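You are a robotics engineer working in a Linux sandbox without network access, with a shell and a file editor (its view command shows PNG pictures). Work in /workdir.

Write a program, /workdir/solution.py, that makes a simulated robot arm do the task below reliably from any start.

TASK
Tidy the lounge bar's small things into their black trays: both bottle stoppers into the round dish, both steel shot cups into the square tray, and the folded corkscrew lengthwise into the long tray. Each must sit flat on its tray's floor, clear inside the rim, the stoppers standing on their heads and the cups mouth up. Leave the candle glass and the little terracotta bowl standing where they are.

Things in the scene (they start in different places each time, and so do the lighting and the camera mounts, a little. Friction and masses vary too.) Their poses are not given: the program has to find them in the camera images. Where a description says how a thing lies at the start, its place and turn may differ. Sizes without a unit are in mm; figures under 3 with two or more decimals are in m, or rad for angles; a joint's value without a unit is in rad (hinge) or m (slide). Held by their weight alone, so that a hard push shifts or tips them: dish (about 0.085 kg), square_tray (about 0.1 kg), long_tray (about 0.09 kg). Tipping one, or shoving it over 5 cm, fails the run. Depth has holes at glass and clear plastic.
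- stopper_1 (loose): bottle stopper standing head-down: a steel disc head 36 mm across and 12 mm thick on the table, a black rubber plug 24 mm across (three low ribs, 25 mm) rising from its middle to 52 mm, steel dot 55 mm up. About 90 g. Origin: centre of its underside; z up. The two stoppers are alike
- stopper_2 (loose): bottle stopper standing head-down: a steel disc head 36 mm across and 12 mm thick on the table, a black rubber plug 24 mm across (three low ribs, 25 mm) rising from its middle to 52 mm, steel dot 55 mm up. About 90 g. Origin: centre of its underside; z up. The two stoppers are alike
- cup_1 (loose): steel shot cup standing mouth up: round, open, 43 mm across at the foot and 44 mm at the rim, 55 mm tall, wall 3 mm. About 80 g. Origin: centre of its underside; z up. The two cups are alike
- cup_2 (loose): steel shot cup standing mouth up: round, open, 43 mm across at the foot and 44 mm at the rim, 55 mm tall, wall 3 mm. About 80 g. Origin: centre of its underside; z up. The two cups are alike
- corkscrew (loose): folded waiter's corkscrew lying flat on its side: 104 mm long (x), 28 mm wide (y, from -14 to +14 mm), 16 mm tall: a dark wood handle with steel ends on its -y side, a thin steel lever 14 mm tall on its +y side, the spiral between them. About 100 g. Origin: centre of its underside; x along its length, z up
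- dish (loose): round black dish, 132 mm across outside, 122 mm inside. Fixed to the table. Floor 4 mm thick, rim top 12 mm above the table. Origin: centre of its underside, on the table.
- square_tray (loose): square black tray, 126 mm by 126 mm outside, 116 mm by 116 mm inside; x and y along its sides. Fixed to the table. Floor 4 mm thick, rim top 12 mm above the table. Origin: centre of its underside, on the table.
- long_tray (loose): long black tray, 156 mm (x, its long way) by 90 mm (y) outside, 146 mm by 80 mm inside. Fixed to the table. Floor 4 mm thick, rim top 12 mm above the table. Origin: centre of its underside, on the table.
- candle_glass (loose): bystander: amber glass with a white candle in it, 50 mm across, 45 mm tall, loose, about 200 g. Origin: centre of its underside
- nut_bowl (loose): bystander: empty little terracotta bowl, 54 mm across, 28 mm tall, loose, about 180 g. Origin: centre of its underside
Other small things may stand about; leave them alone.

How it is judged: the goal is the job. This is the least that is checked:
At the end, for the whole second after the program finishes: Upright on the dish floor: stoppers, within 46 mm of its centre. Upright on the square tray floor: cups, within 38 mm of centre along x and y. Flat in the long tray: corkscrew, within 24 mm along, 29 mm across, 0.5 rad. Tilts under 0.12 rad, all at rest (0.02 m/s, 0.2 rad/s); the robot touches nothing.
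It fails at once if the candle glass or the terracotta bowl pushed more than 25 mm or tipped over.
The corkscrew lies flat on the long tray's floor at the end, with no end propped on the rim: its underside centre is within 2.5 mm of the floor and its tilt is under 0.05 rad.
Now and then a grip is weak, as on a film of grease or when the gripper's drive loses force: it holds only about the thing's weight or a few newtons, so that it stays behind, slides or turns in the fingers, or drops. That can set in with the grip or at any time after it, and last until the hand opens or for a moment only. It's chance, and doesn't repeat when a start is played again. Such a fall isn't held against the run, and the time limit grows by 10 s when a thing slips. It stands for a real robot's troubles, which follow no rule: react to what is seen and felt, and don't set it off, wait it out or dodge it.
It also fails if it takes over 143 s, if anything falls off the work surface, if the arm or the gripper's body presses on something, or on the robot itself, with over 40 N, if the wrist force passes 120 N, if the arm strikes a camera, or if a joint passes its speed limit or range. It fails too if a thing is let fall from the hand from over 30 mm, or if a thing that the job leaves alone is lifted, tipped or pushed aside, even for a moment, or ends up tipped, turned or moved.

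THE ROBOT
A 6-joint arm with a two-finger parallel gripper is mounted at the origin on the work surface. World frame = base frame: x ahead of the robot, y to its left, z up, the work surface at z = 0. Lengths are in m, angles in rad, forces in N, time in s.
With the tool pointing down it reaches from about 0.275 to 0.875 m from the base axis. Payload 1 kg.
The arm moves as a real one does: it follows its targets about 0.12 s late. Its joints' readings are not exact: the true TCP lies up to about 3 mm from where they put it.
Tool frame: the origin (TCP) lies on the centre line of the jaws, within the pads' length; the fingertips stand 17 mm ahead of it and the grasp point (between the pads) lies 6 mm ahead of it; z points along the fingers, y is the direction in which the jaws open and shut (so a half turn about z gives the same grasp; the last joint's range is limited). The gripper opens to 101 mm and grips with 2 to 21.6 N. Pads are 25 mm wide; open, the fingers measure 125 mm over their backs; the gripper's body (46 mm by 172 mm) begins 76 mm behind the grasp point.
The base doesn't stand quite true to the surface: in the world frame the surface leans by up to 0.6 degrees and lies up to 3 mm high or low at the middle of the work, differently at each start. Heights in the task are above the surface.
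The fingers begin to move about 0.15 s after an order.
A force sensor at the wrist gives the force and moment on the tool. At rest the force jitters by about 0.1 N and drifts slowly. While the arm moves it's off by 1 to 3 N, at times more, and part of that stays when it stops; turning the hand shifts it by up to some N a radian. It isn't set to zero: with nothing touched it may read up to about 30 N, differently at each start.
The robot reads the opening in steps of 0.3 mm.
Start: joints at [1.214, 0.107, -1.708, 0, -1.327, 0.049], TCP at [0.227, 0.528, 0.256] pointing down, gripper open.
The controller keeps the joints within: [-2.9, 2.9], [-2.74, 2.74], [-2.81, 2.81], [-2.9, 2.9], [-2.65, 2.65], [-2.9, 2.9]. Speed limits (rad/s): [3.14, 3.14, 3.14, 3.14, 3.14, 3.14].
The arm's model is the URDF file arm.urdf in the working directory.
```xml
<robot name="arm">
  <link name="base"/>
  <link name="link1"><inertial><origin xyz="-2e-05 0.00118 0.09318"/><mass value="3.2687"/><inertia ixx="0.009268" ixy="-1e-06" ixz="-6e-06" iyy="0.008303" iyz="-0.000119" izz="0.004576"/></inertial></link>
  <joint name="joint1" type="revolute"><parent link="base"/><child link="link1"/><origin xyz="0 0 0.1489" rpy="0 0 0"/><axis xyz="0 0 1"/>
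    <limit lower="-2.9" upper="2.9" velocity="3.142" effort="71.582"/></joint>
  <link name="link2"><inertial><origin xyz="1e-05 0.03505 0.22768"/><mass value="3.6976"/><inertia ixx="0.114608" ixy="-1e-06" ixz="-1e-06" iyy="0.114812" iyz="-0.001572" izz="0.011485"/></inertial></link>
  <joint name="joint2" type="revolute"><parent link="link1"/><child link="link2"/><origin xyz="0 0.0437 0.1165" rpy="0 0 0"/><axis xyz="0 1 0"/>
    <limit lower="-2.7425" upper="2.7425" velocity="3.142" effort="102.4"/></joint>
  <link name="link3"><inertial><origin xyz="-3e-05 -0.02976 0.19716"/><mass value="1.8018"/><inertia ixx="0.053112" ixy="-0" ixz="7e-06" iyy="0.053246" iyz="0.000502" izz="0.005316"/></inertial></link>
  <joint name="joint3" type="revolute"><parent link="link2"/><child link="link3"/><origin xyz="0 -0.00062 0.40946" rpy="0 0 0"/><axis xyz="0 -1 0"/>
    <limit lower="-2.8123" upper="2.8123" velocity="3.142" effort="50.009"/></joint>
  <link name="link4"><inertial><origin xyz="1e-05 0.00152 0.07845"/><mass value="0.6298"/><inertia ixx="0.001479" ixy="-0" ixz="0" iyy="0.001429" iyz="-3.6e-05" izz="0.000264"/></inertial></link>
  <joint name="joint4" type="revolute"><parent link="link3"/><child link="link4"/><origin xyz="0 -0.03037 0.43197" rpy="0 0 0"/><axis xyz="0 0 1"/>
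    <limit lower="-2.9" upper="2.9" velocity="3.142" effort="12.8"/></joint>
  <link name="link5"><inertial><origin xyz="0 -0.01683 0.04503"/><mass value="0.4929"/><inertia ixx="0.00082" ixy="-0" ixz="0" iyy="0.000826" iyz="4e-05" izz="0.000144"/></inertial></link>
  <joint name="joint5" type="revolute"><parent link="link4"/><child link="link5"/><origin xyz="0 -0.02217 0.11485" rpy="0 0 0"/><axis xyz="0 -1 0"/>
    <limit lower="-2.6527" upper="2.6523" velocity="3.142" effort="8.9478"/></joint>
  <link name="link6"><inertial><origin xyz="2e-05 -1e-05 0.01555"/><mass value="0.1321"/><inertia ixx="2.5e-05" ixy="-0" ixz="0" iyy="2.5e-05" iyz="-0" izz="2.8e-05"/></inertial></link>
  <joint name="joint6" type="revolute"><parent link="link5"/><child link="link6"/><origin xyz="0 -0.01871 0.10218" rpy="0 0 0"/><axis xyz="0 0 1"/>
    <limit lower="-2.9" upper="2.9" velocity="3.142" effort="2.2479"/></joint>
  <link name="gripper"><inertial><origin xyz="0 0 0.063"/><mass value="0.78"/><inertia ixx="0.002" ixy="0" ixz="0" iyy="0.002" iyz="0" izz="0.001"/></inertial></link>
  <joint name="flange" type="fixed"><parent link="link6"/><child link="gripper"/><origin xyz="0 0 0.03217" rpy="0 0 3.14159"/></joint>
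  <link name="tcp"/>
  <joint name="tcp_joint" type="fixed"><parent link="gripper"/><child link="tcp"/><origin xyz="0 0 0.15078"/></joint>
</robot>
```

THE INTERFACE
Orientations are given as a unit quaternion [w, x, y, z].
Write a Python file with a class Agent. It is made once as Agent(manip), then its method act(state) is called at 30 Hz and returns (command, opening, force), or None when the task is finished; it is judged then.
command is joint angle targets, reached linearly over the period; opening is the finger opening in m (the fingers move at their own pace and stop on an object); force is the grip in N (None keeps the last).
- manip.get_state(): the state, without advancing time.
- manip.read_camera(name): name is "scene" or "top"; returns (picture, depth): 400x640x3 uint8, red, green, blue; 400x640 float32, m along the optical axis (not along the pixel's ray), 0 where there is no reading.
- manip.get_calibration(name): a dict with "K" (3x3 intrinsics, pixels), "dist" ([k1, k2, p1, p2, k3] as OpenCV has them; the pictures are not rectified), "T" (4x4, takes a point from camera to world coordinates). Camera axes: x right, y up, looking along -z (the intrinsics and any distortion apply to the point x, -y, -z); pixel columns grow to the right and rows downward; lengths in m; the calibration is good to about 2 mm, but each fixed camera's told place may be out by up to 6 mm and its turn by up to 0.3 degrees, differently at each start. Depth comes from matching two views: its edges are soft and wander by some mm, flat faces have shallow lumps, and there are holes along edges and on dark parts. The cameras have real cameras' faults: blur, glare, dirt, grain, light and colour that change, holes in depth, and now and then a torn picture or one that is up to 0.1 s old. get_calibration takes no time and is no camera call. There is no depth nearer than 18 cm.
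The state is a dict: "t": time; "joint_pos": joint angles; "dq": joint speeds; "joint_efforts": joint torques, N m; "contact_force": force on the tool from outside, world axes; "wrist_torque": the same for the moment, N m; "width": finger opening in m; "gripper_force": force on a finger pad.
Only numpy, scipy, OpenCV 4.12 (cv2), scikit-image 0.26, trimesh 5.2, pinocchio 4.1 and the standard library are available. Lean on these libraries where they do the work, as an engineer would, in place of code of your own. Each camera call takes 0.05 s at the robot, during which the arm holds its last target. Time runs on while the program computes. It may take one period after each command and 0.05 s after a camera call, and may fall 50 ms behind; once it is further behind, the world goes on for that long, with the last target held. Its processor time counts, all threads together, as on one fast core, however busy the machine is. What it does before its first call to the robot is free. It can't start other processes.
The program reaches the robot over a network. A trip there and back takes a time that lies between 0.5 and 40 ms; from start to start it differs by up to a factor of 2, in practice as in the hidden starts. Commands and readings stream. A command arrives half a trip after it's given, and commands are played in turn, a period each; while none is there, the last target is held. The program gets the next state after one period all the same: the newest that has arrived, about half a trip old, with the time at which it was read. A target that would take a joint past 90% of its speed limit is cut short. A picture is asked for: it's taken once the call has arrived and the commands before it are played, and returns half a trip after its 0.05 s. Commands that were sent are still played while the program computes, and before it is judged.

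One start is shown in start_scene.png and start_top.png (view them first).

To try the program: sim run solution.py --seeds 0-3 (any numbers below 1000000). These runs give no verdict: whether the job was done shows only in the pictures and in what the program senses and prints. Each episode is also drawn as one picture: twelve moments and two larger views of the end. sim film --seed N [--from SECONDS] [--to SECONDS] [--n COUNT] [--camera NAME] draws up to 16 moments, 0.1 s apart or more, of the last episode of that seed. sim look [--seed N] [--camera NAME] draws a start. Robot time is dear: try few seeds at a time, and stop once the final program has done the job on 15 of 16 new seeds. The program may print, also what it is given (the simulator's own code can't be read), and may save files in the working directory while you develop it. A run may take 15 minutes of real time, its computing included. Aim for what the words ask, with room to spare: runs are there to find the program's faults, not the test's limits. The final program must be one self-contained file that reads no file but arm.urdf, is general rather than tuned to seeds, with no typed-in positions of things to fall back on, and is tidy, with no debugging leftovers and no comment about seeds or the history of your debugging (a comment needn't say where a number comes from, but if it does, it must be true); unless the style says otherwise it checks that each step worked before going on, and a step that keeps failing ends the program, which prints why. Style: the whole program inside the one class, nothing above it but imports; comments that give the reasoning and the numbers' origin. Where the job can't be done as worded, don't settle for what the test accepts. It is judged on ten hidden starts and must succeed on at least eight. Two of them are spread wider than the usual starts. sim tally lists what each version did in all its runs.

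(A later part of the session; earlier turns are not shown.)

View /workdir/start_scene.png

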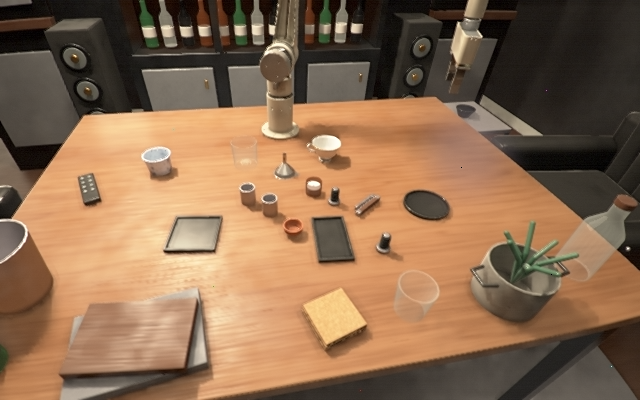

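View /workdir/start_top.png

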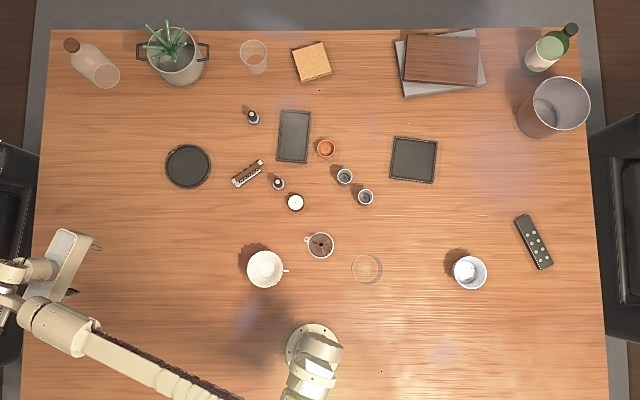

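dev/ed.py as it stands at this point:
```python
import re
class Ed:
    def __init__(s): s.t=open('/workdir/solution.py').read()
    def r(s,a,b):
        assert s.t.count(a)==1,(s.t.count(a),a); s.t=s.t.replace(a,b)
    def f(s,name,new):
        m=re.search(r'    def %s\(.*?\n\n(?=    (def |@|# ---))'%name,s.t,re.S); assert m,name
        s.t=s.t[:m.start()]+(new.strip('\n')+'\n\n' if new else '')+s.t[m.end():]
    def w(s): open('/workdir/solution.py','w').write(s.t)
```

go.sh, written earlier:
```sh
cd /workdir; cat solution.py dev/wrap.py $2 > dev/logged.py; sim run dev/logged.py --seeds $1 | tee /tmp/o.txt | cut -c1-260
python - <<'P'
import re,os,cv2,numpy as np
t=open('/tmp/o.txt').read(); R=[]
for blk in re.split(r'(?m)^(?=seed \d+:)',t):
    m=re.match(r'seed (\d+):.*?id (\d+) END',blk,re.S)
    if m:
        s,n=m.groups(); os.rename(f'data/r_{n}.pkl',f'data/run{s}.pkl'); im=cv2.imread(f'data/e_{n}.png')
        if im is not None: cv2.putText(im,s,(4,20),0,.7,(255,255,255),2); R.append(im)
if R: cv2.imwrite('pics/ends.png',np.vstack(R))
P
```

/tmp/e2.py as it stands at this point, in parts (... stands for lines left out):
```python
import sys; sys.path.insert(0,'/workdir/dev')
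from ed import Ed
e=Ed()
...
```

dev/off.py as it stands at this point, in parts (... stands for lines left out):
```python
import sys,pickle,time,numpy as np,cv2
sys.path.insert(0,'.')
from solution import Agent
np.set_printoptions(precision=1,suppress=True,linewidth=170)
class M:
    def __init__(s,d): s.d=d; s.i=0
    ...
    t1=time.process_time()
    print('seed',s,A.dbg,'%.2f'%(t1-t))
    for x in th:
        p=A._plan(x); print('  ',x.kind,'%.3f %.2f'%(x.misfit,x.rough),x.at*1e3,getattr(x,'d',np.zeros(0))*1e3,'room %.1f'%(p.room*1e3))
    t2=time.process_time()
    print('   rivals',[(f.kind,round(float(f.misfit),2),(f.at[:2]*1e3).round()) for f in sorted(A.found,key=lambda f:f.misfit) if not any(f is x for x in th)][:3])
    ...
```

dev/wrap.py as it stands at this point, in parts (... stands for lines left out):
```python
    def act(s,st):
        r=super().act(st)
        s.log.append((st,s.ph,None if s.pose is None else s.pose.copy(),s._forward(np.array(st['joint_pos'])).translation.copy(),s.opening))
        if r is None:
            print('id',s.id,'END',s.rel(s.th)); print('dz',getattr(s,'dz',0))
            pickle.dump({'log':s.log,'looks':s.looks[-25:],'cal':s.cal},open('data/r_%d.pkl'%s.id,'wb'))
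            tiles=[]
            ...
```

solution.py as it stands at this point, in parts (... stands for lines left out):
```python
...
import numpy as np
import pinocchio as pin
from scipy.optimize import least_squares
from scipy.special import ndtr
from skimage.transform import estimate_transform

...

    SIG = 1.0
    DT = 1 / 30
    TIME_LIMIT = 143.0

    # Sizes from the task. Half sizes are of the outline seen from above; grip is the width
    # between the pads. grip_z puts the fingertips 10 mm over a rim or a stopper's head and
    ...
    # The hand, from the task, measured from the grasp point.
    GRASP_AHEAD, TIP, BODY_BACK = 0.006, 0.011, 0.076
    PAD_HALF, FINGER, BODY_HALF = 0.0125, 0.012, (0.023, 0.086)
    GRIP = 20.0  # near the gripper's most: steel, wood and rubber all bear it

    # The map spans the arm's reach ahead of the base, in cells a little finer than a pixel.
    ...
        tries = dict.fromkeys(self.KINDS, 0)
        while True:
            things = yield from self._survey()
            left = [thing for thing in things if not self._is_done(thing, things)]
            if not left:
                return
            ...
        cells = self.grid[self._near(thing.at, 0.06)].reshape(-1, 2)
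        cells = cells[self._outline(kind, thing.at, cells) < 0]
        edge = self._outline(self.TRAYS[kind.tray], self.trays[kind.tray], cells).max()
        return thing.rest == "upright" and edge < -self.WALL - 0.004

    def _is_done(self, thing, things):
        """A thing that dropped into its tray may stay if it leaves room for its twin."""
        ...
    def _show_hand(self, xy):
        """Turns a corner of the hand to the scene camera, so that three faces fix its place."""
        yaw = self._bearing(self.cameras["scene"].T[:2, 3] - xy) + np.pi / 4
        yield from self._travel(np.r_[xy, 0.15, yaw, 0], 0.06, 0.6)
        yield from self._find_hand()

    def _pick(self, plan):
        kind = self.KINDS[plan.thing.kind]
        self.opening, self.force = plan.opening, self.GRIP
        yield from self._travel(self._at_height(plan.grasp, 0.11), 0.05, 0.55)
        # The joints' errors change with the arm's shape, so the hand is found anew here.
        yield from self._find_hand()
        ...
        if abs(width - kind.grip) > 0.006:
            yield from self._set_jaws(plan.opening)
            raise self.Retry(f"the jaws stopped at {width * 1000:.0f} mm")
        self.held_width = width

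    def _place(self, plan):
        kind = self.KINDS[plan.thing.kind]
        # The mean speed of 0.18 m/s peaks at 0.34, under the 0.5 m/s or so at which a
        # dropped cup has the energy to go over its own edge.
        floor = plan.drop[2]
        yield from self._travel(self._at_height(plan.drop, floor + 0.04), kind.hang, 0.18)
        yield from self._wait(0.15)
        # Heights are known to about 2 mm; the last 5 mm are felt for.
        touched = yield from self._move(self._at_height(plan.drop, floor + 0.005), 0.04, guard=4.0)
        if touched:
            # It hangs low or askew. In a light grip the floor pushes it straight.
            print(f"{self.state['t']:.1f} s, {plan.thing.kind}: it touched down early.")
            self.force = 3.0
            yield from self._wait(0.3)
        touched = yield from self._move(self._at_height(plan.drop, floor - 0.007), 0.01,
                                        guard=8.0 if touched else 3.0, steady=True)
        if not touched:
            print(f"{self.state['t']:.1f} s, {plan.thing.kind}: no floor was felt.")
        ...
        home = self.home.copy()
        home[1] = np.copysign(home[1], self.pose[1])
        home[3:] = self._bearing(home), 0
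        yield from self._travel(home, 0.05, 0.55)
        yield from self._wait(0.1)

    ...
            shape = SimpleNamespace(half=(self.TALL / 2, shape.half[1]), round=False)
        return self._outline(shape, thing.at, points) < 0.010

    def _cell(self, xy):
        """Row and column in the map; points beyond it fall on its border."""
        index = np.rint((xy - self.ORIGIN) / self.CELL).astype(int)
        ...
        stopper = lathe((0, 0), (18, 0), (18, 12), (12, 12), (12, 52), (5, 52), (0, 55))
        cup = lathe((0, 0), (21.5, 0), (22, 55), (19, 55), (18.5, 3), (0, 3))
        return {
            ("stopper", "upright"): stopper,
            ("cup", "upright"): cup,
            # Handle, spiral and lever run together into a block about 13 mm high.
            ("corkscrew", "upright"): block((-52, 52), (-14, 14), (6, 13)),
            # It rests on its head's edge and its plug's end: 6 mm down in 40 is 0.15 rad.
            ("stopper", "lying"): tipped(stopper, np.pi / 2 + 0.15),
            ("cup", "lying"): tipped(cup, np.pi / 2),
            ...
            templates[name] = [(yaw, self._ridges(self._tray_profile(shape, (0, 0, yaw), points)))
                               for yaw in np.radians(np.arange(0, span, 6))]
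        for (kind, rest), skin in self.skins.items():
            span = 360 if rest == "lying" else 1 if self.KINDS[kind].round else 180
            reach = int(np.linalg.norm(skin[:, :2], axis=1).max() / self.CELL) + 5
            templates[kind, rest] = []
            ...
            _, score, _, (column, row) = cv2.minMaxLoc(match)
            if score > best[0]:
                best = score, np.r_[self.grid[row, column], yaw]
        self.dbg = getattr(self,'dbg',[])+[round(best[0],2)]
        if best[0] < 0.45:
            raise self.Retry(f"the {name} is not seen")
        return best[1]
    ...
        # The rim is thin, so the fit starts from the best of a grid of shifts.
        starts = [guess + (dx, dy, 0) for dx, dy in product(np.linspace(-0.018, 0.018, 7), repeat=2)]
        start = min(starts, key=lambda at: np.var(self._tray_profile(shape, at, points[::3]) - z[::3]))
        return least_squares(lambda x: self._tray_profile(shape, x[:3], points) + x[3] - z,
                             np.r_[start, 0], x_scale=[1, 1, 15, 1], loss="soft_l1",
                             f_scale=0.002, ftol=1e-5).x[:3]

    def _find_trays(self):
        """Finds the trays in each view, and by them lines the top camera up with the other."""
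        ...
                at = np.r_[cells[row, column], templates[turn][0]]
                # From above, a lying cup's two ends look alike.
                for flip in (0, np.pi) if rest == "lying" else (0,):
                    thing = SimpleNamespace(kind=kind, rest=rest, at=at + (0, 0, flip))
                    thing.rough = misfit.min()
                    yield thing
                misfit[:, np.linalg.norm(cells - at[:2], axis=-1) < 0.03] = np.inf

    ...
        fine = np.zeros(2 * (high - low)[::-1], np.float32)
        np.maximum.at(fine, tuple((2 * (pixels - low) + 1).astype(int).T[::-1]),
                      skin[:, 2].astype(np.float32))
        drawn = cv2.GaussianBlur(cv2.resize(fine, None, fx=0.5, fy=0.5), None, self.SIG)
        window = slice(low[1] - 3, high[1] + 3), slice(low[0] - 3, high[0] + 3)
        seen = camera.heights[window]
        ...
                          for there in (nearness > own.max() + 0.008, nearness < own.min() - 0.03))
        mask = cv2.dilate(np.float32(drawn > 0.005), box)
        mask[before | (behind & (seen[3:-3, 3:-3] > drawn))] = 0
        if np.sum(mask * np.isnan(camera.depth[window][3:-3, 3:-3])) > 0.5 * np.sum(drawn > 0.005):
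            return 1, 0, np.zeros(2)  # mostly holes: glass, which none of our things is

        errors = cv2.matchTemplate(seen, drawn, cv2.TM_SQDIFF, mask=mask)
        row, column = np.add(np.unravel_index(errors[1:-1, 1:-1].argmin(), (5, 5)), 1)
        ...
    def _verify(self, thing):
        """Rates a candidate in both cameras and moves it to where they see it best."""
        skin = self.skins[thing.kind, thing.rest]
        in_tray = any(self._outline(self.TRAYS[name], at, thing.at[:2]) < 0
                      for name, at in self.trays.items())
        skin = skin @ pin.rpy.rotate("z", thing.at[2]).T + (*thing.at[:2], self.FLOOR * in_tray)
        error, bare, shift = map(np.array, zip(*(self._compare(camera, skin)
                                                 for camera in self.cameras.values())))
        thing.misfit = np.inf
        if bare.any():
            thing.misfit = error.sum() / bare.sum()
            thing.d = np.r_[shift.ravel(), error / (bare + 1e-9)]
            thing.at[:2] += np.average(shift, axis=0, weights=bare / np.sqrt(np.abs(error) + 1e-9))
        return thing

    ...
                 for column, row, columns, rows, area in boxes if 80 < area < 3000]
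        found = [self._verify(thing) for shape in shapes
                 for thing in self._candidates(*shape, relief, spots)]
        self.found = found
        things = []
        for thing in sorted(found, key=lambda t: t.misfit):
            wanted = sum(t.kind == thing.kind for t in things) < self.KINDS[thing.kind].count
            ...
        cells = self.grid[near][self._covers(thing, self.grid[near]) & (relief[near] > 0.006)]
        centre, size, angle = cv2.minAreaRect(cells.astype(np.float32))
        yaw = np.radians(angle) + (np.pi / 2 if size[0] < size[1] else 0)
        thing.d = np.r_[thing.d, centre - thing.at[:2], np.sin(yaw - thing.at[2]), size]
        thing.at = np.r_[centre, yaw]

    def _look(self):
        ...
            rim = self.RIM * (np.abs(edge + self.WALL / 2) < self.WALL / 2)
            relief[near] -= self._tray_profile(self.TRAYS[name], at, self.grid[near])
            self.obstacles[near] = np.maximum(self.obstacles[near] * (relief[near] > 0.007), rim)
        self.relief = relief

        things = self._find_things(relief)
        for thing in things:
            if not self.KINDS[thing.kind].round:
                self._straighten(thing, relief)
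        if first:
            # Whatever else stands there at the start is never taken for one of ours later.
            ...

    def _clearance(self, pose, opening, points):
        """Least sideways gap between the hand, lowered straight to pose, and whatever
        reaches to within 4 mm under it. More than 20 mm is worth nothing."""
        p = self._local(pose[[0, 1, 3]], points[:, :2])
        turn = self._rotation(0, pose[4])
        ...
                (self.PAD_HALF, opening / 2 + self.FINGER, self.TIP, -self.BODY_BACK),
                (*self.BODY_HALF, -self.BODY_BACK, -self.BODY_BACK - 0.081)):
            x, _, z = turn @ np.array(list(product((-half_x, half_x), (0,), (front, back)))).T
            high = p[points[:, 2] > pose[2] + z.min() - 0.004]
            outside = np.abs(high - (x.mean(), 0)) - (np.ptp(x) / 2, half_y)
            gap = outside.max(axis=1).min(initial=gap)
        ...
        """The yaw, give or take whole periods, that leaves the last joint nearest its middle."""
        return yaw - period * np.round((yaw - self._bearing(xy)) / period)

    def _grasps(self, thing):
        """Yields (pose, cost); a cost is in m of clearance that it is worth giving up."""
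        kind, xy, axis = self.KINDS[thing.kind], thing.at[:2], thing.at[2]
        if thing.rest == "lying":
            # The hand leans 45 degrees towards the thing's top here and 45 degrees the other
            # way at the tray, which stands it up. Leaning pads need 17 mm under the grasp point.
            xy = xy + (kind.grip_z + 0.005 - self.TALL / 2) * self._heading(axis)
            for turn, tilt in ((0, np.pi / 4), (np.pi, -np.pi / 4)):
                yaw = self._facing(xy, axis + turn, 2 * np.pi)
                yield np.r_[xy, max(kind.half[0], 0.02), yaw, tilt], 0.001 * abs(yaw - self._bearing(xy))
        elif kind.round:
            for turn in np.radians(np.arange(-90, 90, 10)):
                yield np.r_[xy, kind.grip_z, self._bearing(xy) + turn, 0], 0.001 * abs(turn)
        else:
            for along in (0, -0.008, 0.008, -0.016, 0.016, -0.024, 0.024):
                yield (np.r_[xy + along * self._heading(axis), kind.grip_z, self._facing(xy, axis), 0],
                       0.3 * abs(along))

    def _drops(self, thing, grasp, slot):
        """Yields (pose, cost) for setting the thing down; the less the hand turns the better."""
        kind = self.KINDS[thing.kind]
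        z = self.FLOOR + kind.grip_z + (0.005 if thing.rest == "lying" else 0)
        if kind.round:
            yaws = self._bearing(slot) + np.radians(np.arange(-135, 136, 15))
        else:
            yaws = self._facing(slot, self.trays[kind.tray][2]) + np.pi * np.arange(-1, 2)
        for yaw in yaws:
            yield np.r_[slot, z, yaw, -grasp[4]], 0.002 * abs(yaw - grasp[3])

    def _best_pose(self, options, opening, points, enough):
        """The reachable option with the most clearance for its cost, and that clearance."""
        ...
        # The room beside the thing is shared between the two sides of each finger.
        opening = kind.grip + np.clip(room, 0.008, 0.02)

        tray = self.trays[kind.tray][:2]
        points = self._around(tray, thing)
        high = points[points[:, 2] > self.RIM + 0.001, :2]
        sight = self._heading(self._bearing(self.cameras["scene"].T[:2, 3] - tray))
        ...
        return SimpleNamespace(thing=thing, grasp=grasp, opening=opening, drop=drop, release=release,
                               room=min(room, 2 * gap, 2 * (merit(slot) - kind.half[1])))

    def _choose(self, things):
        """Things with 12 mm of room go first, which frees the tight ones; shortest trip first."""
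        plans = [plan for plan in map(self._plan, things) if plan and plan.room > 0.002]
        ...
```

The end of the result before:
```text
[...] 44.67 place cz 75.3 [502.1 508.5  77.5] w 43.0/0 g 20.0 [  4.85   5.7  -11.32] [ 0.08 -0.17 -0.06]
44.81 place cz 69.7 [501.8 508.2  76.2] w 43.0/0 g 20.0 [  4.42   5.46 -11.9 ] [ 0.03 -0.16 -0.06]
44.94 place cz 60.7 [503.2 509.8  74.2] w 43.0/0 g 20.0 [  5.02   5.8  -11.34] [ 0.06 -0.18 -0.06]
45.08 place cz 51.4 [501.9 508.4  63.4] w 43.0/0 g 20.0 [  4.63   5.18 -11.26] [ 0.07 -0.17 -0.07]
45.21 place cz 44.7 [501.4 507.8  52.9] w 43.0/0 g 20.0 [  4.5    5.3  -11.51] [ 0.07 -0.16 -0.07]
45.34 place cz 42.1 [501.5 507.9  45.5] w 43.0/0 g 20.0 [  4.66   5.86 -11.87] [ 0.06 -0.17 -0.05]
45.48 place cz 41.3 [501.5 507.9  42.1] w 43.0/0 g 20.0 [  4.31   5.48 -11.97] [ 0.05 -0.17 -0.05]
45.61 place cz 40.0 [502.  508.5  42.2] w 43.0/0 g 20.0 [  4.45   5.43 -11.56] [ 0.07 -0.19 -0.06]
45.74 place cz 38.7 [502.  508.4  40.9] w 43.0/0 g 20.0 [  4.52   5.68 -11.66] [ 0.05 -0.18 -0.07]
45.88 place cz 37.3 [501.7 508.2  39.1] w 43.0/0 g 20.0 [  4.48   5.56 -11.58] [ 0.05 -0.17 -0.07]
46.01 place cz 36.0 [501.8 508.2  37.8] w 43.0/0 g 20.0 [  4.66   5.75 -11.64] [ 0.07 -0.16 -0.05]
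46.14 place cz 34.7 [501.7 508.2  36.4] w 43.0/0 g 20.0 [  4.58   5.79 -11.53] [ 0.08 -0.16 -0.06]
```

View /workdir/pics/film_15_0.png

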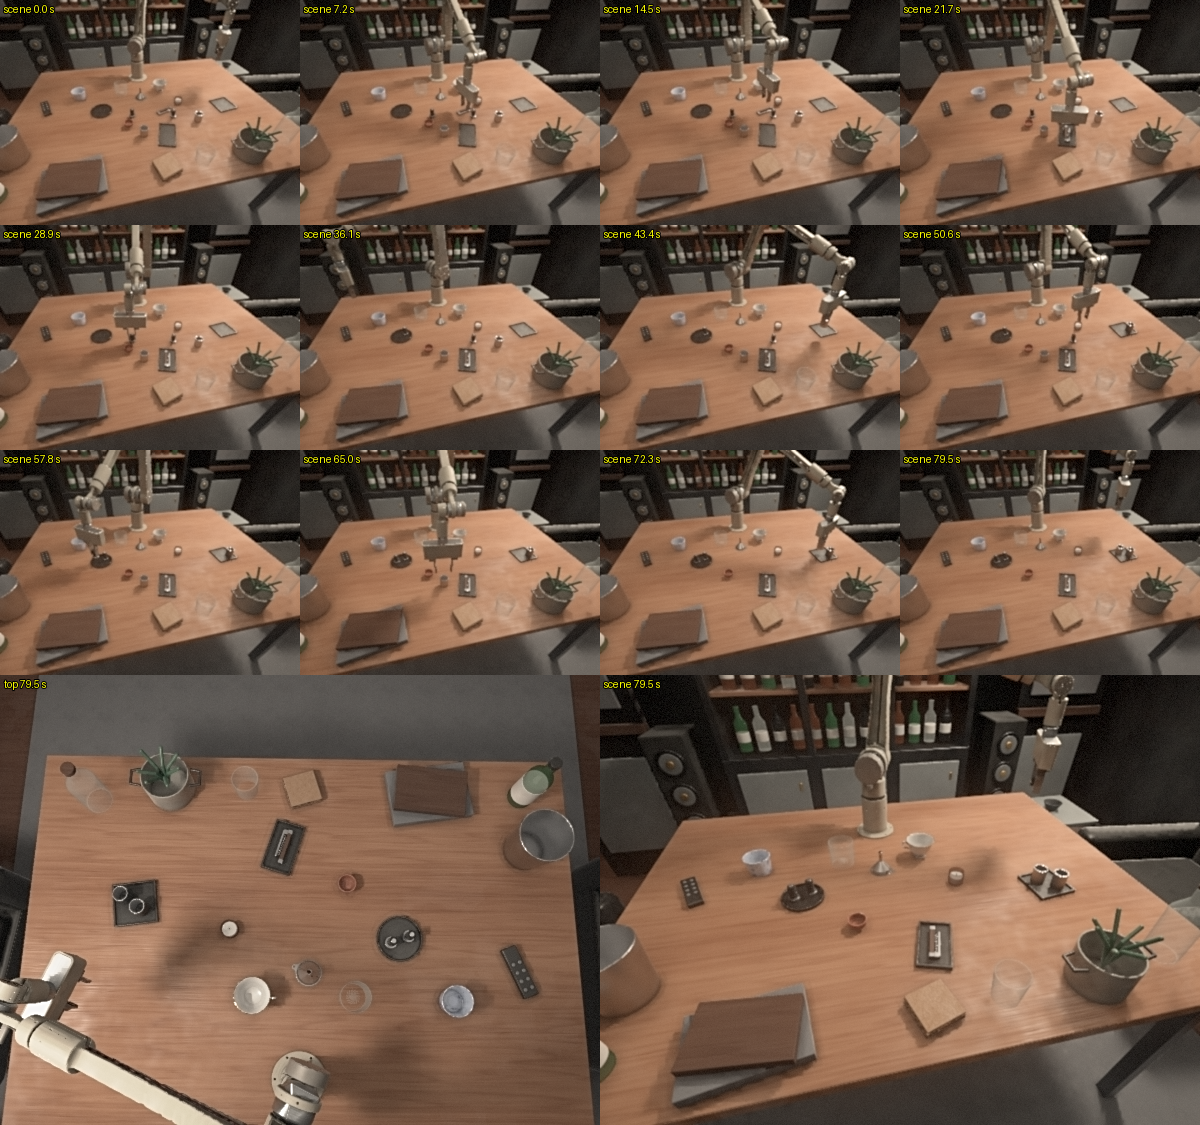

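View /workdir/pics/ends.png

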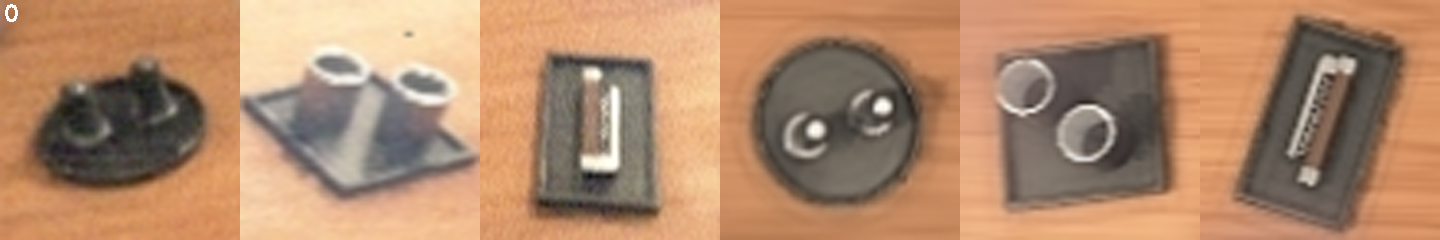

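```bash
cd /workdir; cat > /tmp/e3.py <<'E'
import sys; sys.path.insert(0,'/workdir/dev')
from ed import Ed
e=Ed()
e.r("    SIG = 1.0\n","");e.r("None, self.SIG)","None, 1.0)");e.r("    TIME_LIMIT = 143.0\n","")
for l in ("        self.dbg = getattr(self,'dbg',[])+[round(best[0],2)]\n","                    thing.rough = misfit.min()\n","            thing.d = np.r_[shift.ravel(), error / (bare + 1e-9)]\n","        thing.d = np.r_[thing.d, centre - thing.at[:2], np.sin(yaw - thing.at[2]), size]\n","        self.found = found\n","        self.relief = relief\n"): e.r(l,"")
e.r("""                    thing = SimpleNamespace(kind=kind, rest=rest, at=at + (0, 0, flip))
                    yield thing
""","""                    yield SimpleNamespace(kind=kind, rest=rest, at=at + (0, 0, flip),
                                          floor=self._floor(at[:2]), misfit=np.inf)
""")
e.r("""        in_tray = any(self._outline(self.TRAYS[name], at, thing.at[:2]) < 0
                      for name, at in self.trays.items())
""","")
e.r("self.FLOOR * in_tray)","thing.floor)"); e.r("        thing.misfit = np.inf\n","")
e.r("    def _cell(self","""    def _floor(self, xy):
        \"\"\"The height of what a thing at xy rests on: the table, or a tray's floor.\"\"\"
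        return self.FLOOR * any(self._outline(self.TRAYS[name], at, xy) < 0
                                for name, at in self.trays.items())

    def _cell(self""")
e.r("""        if np.sum(mask * np.isnan(camera.depth[window][3:-3, 3:-3])) > 0.5 * np.sum(drawn > 0.005):
            return 1, 0, np.zeros(2)  # mostly holes: glass, which none of our things is
""","""        holes = np.isnan(camera.depth[window][3:-3, 3:-3])
        if np.mean((mask * holes)[drawn > 0.005]) > 0.5:
            return 1, 0, np.zeros(2)  # mostly holes: glass, which none of our things is
        mask[holes] = 0
""")
e.r("""        return least_squares(lambda x: self._tray_profile(shape, x[:3], points) + x[3] - z,
                             np.r_[start, 0], x_scale=[1, 1, 15, 1], loss="soft_l1",
                             f_scale=0.002, ftol=1e-5).x[:3]
""","""        x, y, yaw, _ = least_squares(lambda v: self._tray_profile(shape, v[:3], points) + v[3] - z,
                                     np.r_[start, 0], x_scale=[1, 1, 15, 1], loss="soft_l1",
                                     f_scale=0.002, ftol=1e-5).x
        return x, y, 0.0 if shape.round else yaw
""")
# skins
e.r("""        return {
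            ("stopper", "upright")""","""        # Handle, spiral and lever run together into a block about 13 mm high.
        corkscrew = block((-52, 52), (-14, 14), (6, 13))
        return {
            ("stopper", "upright")""")
e.r("""            # Handle, spiral and lever run together into a block about 13 mm high.
            ("corkscrew", "upright"): block((-52, 52), (-14, 14), (6, 13)),
""","""            ("corkscrew", "upright"): corkscrew,
            # With a rim 80 mm from its low end, it rises by 0.15 rad and its middle by 8 mm.
            ("corkscrew", "propped"): corkscrew @ pin.rpy.rotate("y", -0.15).T + (0, 0, 0.008),
""")
e.r('span = 360 if rest == "lying" else','span = 360 if rest in ("lying", "propped") else')
e.r("""        return thing.rest == "upright" and edge < -self.WALL - 0.004
""","""        lengthwise = kind.round or abs(np.sin(thing.at[2] - self.trays[kind.tray][2])) < 0.25
        return thing.rest == "upright" and lengthwise and edge < -self.WALL - 0.004
""")
e.f('_is_done','''
    def _is_done(self, thing):
        """A thing that dropped into its tray may stay only if it leaves room for its twin."""
        if not self._is_inside(thing):
            return False
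        if thing.twin is None:
            return True
        across = 2 * self.KINDS[thing.kind].half[0]
        if self._is_inside(thing.twin):
            return np.linalg.norm((thing.twin.at - thing.at)[:2]) > across
        room = max(np.linalg.norm(slot - thing.at[:2]) for slot in self._slots(thing.kind))
        return room > across + 0.010
''')
e.r("self._is_done(thing, things)]","self._is_done(thing)]")
e.r("""            if not self.KINDS[thing.kind].round:
""","""            thing.twin = next((t for t in things if t.kind == thing.kind and t is not thing), None)
            if not self.KINDS[thing.kind].round:
""")
e.r("        self.held_width = width\n","""        self.held_width = width
        near = self._near(plan.thing.at, 0.07)
        self.obstacles[near] *= ~self._covers(plan.thing, self.grid[near])
""")
e.r("np.r_[xy, 0.15, yaw, 0], 0.06, 0.6)","np.r_[xy, 0.15, yaw, 0])")
e.r("0.11), 0.05, 0.55)","0.11))"); e.r("home, 0.05, 0.55)","home)")
e.r("""        # The mean speed of 0.18 m/s peaks at 0.34, under the 0.5 m/s or so at which a
        # dropped cup has the energy to go over its own edge.
""","")
e.r("kind.hang, 0.18)","load=kind)")
e.r("        # Heights are known to about 2 mm; the last 5 mm are felt for.\n","        # Heights are known to about 2 mm; the last 5 mm are felt for. The first guard is\n        # above the 3 N that motion can put on the sensor.\n")
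e.r("""        touched = yield from self._move(self._at_height(plan.drop, floor - 0.007), 0.01,
                                        guard=8.0 if touched else 3.0, steady=True)""","""        # Even a grip that barely bears a thing passes on twice its weight, 1.6 N or more,
        # at the floor. Sliding through the light grip takes up to about 6 N.
        touched = yield from self._move(self._at_height(plan.drop, floor - 0.007), 0.01,
                                        guard=8.0 if touched else 1.5, steady=True)""")
e.f('_travel','''
    def _travel(self, goal, load=None):
        """Rises, crosses and sinks to goal, clear of all that is on the way. It goes round
        tall things rather than over them, so that a drop is short and hits nothing."""
        # (radius about the grasp point, height needed over anything within it), each with
        # 12 mm or more to spare: for the fingers, for the body and for what is carried.
        needs = [(0.06, self.TIP + 0.015), (0.11, 0.03 - self.BODY_BACK)]
        if load:
            needs.append((load.half[0] + 0.012, load.hang))
        if max(abs(self.pose[4]), abs(goal[4])) > 0.1:
            needs += [(0.13, 0.0), (0.2, -0.04)]  # a leaning body reaches lower and wider
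        # With a load the speed peaks at 0.34 m/s, under the 0.5 m/s or so at which a dropped
        # cup has the energy to go over its own edge.
        speed = 0.18 if load else 0.55
        tall = self.obstacles > self.RIM
        cells, tops = self.grid[tall], self.obstacles[tall]
        routes = []
        for bulge in 0.03 * np.arange(-6, 7):
            xy = self._path(goal, np.linspace(0, 1, 60), bulge)[:, :2]
            radius = np.linalg.norm(xy, axis=1)
            if bulge and not 0.31 < radius.min() < radius.max() < 0.8:  # well within reach
                continue
            distance = KDTree(xy).query(cells, distance_upper_bound=max(needs)[0])[0]
            height = max(tops[distance < within].max(initial=self.RIM) + over for within, over in needs)
            length = np.linalg.norm(np.diff(xy, axis=0), axis=1).sum()
            routes.append((length + 4 * height, height, bulge))
        _, height, bulge = min(routes)
        if self.pose[2] < height:
            yield from self._move(self._at_height(self.pose, height), speed / 3)
        yield from self._move(self._at_height(goal, max(height, goal[2])), speed, bulge)
        if goal[2] < height - 0.01:
            yield from self._move(goal, speed / 3)
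''')
e.r("from scipy.special","from scipy.spatial import KDTree\nfrom scipy.special")
e.f('_grasps','''
    def _grasps(self, thing):
        """Yields (pose, cost); a cost is in m of clearance that it is worth giving up."""
        kind, xy, axis = self.KINDS[thing.kind], thing.at[:2], thing.at[2]
        if thing.rest == "lying":
            # The hand leans towards the thing's top here and as far the other way at the
            # tray, which stands it up. Leaning pads reach 17 mm under the grasp point.
            xy = xy + (kind.grip_z - self.TALL / 2) * self._heading(axis)
            z = thing.floor + max(kind.half[0], 0.02)
            for turn, tilt in ((0, self.LEAN), (np.pi, -self.LEAN)):
                yaw = self._facing(xy, axis + turn, 2 * np.pi)
                yield np.r_[xy, z, yaw, tilt], 0.001 * abs(yaw - self._bearing(xy))
        elif kind.round:
            tilts = (self.LEAN, -self.LEAN) if thing.rest == "inverted" else (0,)
            for turn, tilt in product(np.radians(np.arange(-90, 90, 10)), tilts):
                yield (np.r_[xy, thing.floor + kind.grip_z, self._bearing(xy) + turn, tilt],
                       0.001 * abs(turn))
        else:
            # Best by its middle, where its weight cannot turn it. If it lies on or inside a
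            # rim that is in the way, the fingertips can stay just above the rim.
            low, high = thing.floor + kind.grip_z, self.RIM + self.TIP + 0.003
            levels = (low, high) if thing.floor or thing.rest == "propped" else (low,)
            for along, z in product(0.008 * np.arange(-3, 4), levels):
                yield (np.r_[xy + along * self._heading(axis), z, self._facing(xy, axis), 0],
                       0.3 * abs(along) + 0.007 * (z == high))
''')
e.r("""        z = self.FLOOR + kind.grip_z + (0.005 if thing.rest == "lying" else 0)
""","""        z = thing.floor + kind.half[0] if thing.rest == "inverted" else self.FLOOR + kind.grip_z
""")
e.r("""        for yaw in yaws:
            yield np.r_[slot, z, yaw, -grasp[4]], 0.002 * abs(yaw - grasp[3])
""","""        off_centre = 0 if kind.round else (grasp[:2] - thing.at[:2]) @ self._heading(grasp[3])
        for yaw in yaws:
            yield (np.r_[slot + off_centre * self._heading(yaw), z, yaw, -grasp[4]],
                   0.002 * abs(yaw - grasp[3]))
""")
e.r("within 4 mm under it","within 2 mm under it"); e.r("z.min() - 0.004]","z.min() - 0.002]")
a=e.t.index("        tray = self.trays[kind.tray][:2]\n"); b=e.t.index("    def _choose")
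e.t=e.t[:a]+'''        # A cup on its mouth takes two quarter turns; the first lays it down where it is.
        slot, space = (thing.at[:2], room) if thing.rest == "inverted" else self._best_slot(thing)
        release = kind.grip + 0.014  # the fingers then span 66 mm of the long tray's 80
        drop, gap = self._best_pose(self._drops(thing, grasp, slot), release,
                                    self._around(slot, thing), 0.02)
        if drop is None:
            return None
        return SimpleNamespace(thing=thing, grasp=grasp, opening=opening, drop=drop, release=release,
                               room=min(room, 3 * gap, 3 * space))

    def _best_slot(self, thing):
        """The place farthest from what is in the tray, and the gap it leaves. In an empty tray,
        one that the twin will neither have to be carried over nor hide from the camera."""
        kind = self.KINDS[thing.kind]
        tray, slots = self.trays[kind.tray][:2], np.array(self._slots(thing.kind))
        points = self._around(tray, thing)
        high = points[points[:, 2] > self.RIM + 0.001, :2]
        gaps = np.linalg.norm(slots[:, None] - high, axis=2).min(axis=1, initial=0.05) - kind.half[1]
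        sight, coming = (self._heading(self._bearing(xy - tray)) for xy in
                         (self.cameras["scene"].T[:2, 3], (thing.twin or thing).at[:2]))
        best = np.argmax(gaps - 0.1 * (slots - tray) @ coming - 0.1 * np.abs((slots - tray) @ sight))
        return slots[best], gaps[best]

'''+e.t[b:]
e.r("    GRIP = 20.0 ","    LEAN = np.pi / 4  # half of the quarter turn that stands a fallen thing up\n    GRIP = 20.0 ")
e.w()
E
python /tmp/e3.py; python - <<'E'
s=open('/workdir/dev/off.py').read()
s=s.replace("from solution import Agent\n","""from solution import Agent as B
class Agent(B):
    def _find_things(s,r): s.relief=r; s.found=[]; return super()._find_things(r)
    def _verify(s,t): s.found.append(t); return super()._verify(t)
""").replace("A.dbg,","").replace("'%.3f %.2f'%(x.misfit,x.rough)","'%.3f'%x.misfit")
open('/workdir/dev/off.py','w').write(s)
s=open('/workdir/dev/wrap.py').read()
s=s.replace("V=True","V=False").replace("        if r is None:\n","""        if s.held_width and s.force>10 and 0<st['gripper_force']<16 and st['t']-getattr(s,'tw',-9)>6:
            s.tw=st['t']; print('%.1f weak, %.1f after grip'%(s.tw,s.tw-s.tp))
        if r is None:
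""")
open('/workdir/dev/wrap.py','w').write(s)
E
OMP_NUM_THREADS=1 OPENBLAS_NUM_THREADS=1 python dev/off.py | cut -c1-125 | tail -16; time bash dev/go.sh 8-11
```

View /workdir/pics/ends.png

```text
seed 10 2.47
   stopper 0.033 [549.2 216.6   0. ] [] room 20.0
   stopper 0.044 [521.8 -75.    0. ] [] room 20.0
   cup 0.048 [490.3 162.9   0. ] [] room 20.0
   cup 0.049 [ 638.2 -244.4    0. ] [] room 20.0
   corkscrew 0.130 [527.6  84.7 741.9] [] room 20.0
   rivals [('cup', 0.25, array([848.,  15.])), ('cup', 0.25, array([874., -11.])), ('stopper', 0.27, array([ 625., -236.]))]
   2nd 1.77 plan 0.04 [('cup', 'inverted', 0.16), ('cup', 'lying', 0.18), ('cup', 'inverted', 0.2)]
seed 11 2.41
   stopper 0.028 [ 381.6 -276.1    0. ] [] room 20.0
   stopper 0.044 [702.5 -85.5   0. ] [] room 20.0
   cup 0.050 [534.9 127.1   0. ] [] room 20.0
   cup 0.073 [359.4 237.    0. ] [] room 20.0
   corkscrew 0.127 [490.6  -1.8 909.8] [] room 20.0
   rivals [('cup', 0.28, array([869., -20.])), ('cup', 0.28, array([836.,  -6.])), ('corkscrew', 0.28, array([507.,  17.]))]
   2nd 1.72 plan 0.06 [('cup', 'inverted', 0.2), ('cup', 'inverted', 0.25), ('corkscrew', 'propped', 0.28)]
seed 8: ran (73.47 s, 5.73 s of it while the program computed)
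  peaks (forces smoothed over 0.04 s; joint_speed as a share of its limit): {'wrist_N': 2.57, 'joint_speed': 0.66}
  printed:
    Done: all five things are seen in their trays.
    id 2257891 END cor [-2.9 -2.3] m0.11 a-0.03; cup [-25.2 -17.4] m0.03; cup [18.6 22.5] m0.05; sto [ 4.2 25.8] m0.02; sto [ -5.8 -25.2] m0.02
    dz [('sto', 0.6), ('cor', 0.9), ('sto', 0.3), ('cup', -2.0), ('cup', -2.4)]
seed 9: ran (72.86 s, 6.9 s of it while the program computed)
  peaks (forces smoothed over 0.04 s; joint_speed as a share of its limit): {'wrist_N': 2.93, 'joint_speed': 0.6}
  printed:
    30.4 weak, 0.1 after grip
    30.8 s, corkscrew: it slipped out of the fingers; looking again.
    Done: all five things are seen in their trays.
    id 2451286 END cor [ 0.  -2.3] m0.13 a-0.03; cup [22.6 24.2] m0.03; cup [-22.4 -22.2] m0.04; sto [-10.2  29. ] m0.02; sto [  4.1 -28.7] m0.03
    dz [('cup', -0.6), ('cup', -0.5), ('cor', -1.0), ('sto', 1.4), ('sto', 1.7)]
seed 10: ran (69.11 s, 5.92 s of it while the program computed)
  peaks (forces smoothed over 0.04 s; joint_speed as a share of its limit): {'wrist_N': 2.85, 'joint_speed': 0.68}
  printed:
    Done: all five things are seen in their trays.
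    id 2268799 END cor [-1.4  0.8] m0.12 a-0.02; cup [20.3 24.7] m0.02; cup [-16.5 -22.2] m0.05; sto [  4.1 -26.9] m0.02; sto [-10.1  26.5] m0.03
    dz [('cor', 0.3), ('cup', -0.8), ('sto', 1.1), ('sto', 2.1), ('cup', -1.3)]
seed 11: ran (70.74 s, 6.47 s of it while the program computed)
  peaks (forces smoothed over 0.04 s; joint_speed as a share of its limit): {'wrist_N': 3.0, 'joint_speed': 0.67}
  printed:
    32.8 weak, 0.5 after grip
    Done: all five things are seen in their trays.
    id 2265162 END cor [-0.4 -0.6] m0.09 a-0.00; cup [-21.1 -21.4] m0.04; cup [22.7 20.5] m0.04; sto [ -8.3 -24.2] m0.02; sto [ 6.5 26.6] m0.04
    dz [('sto', 0.5), ('cor', 0.3), ('sto', 7.5), ('cup', -0.4), ('cup', -0.2)]
seed 8 drawn, picture: /workdir/pics/film_19_8.png
seed 9 drawn, picture: /workdir/pics/film_19_9.png
seed 10 drawn, picture: /workdir/pics/film_19_10.png
seed 11 drawn, picture: /workdir/pics/film_19_11.png
4 run

real	3m4.586s
user	0m0.633s
sys	0m0.076s
```

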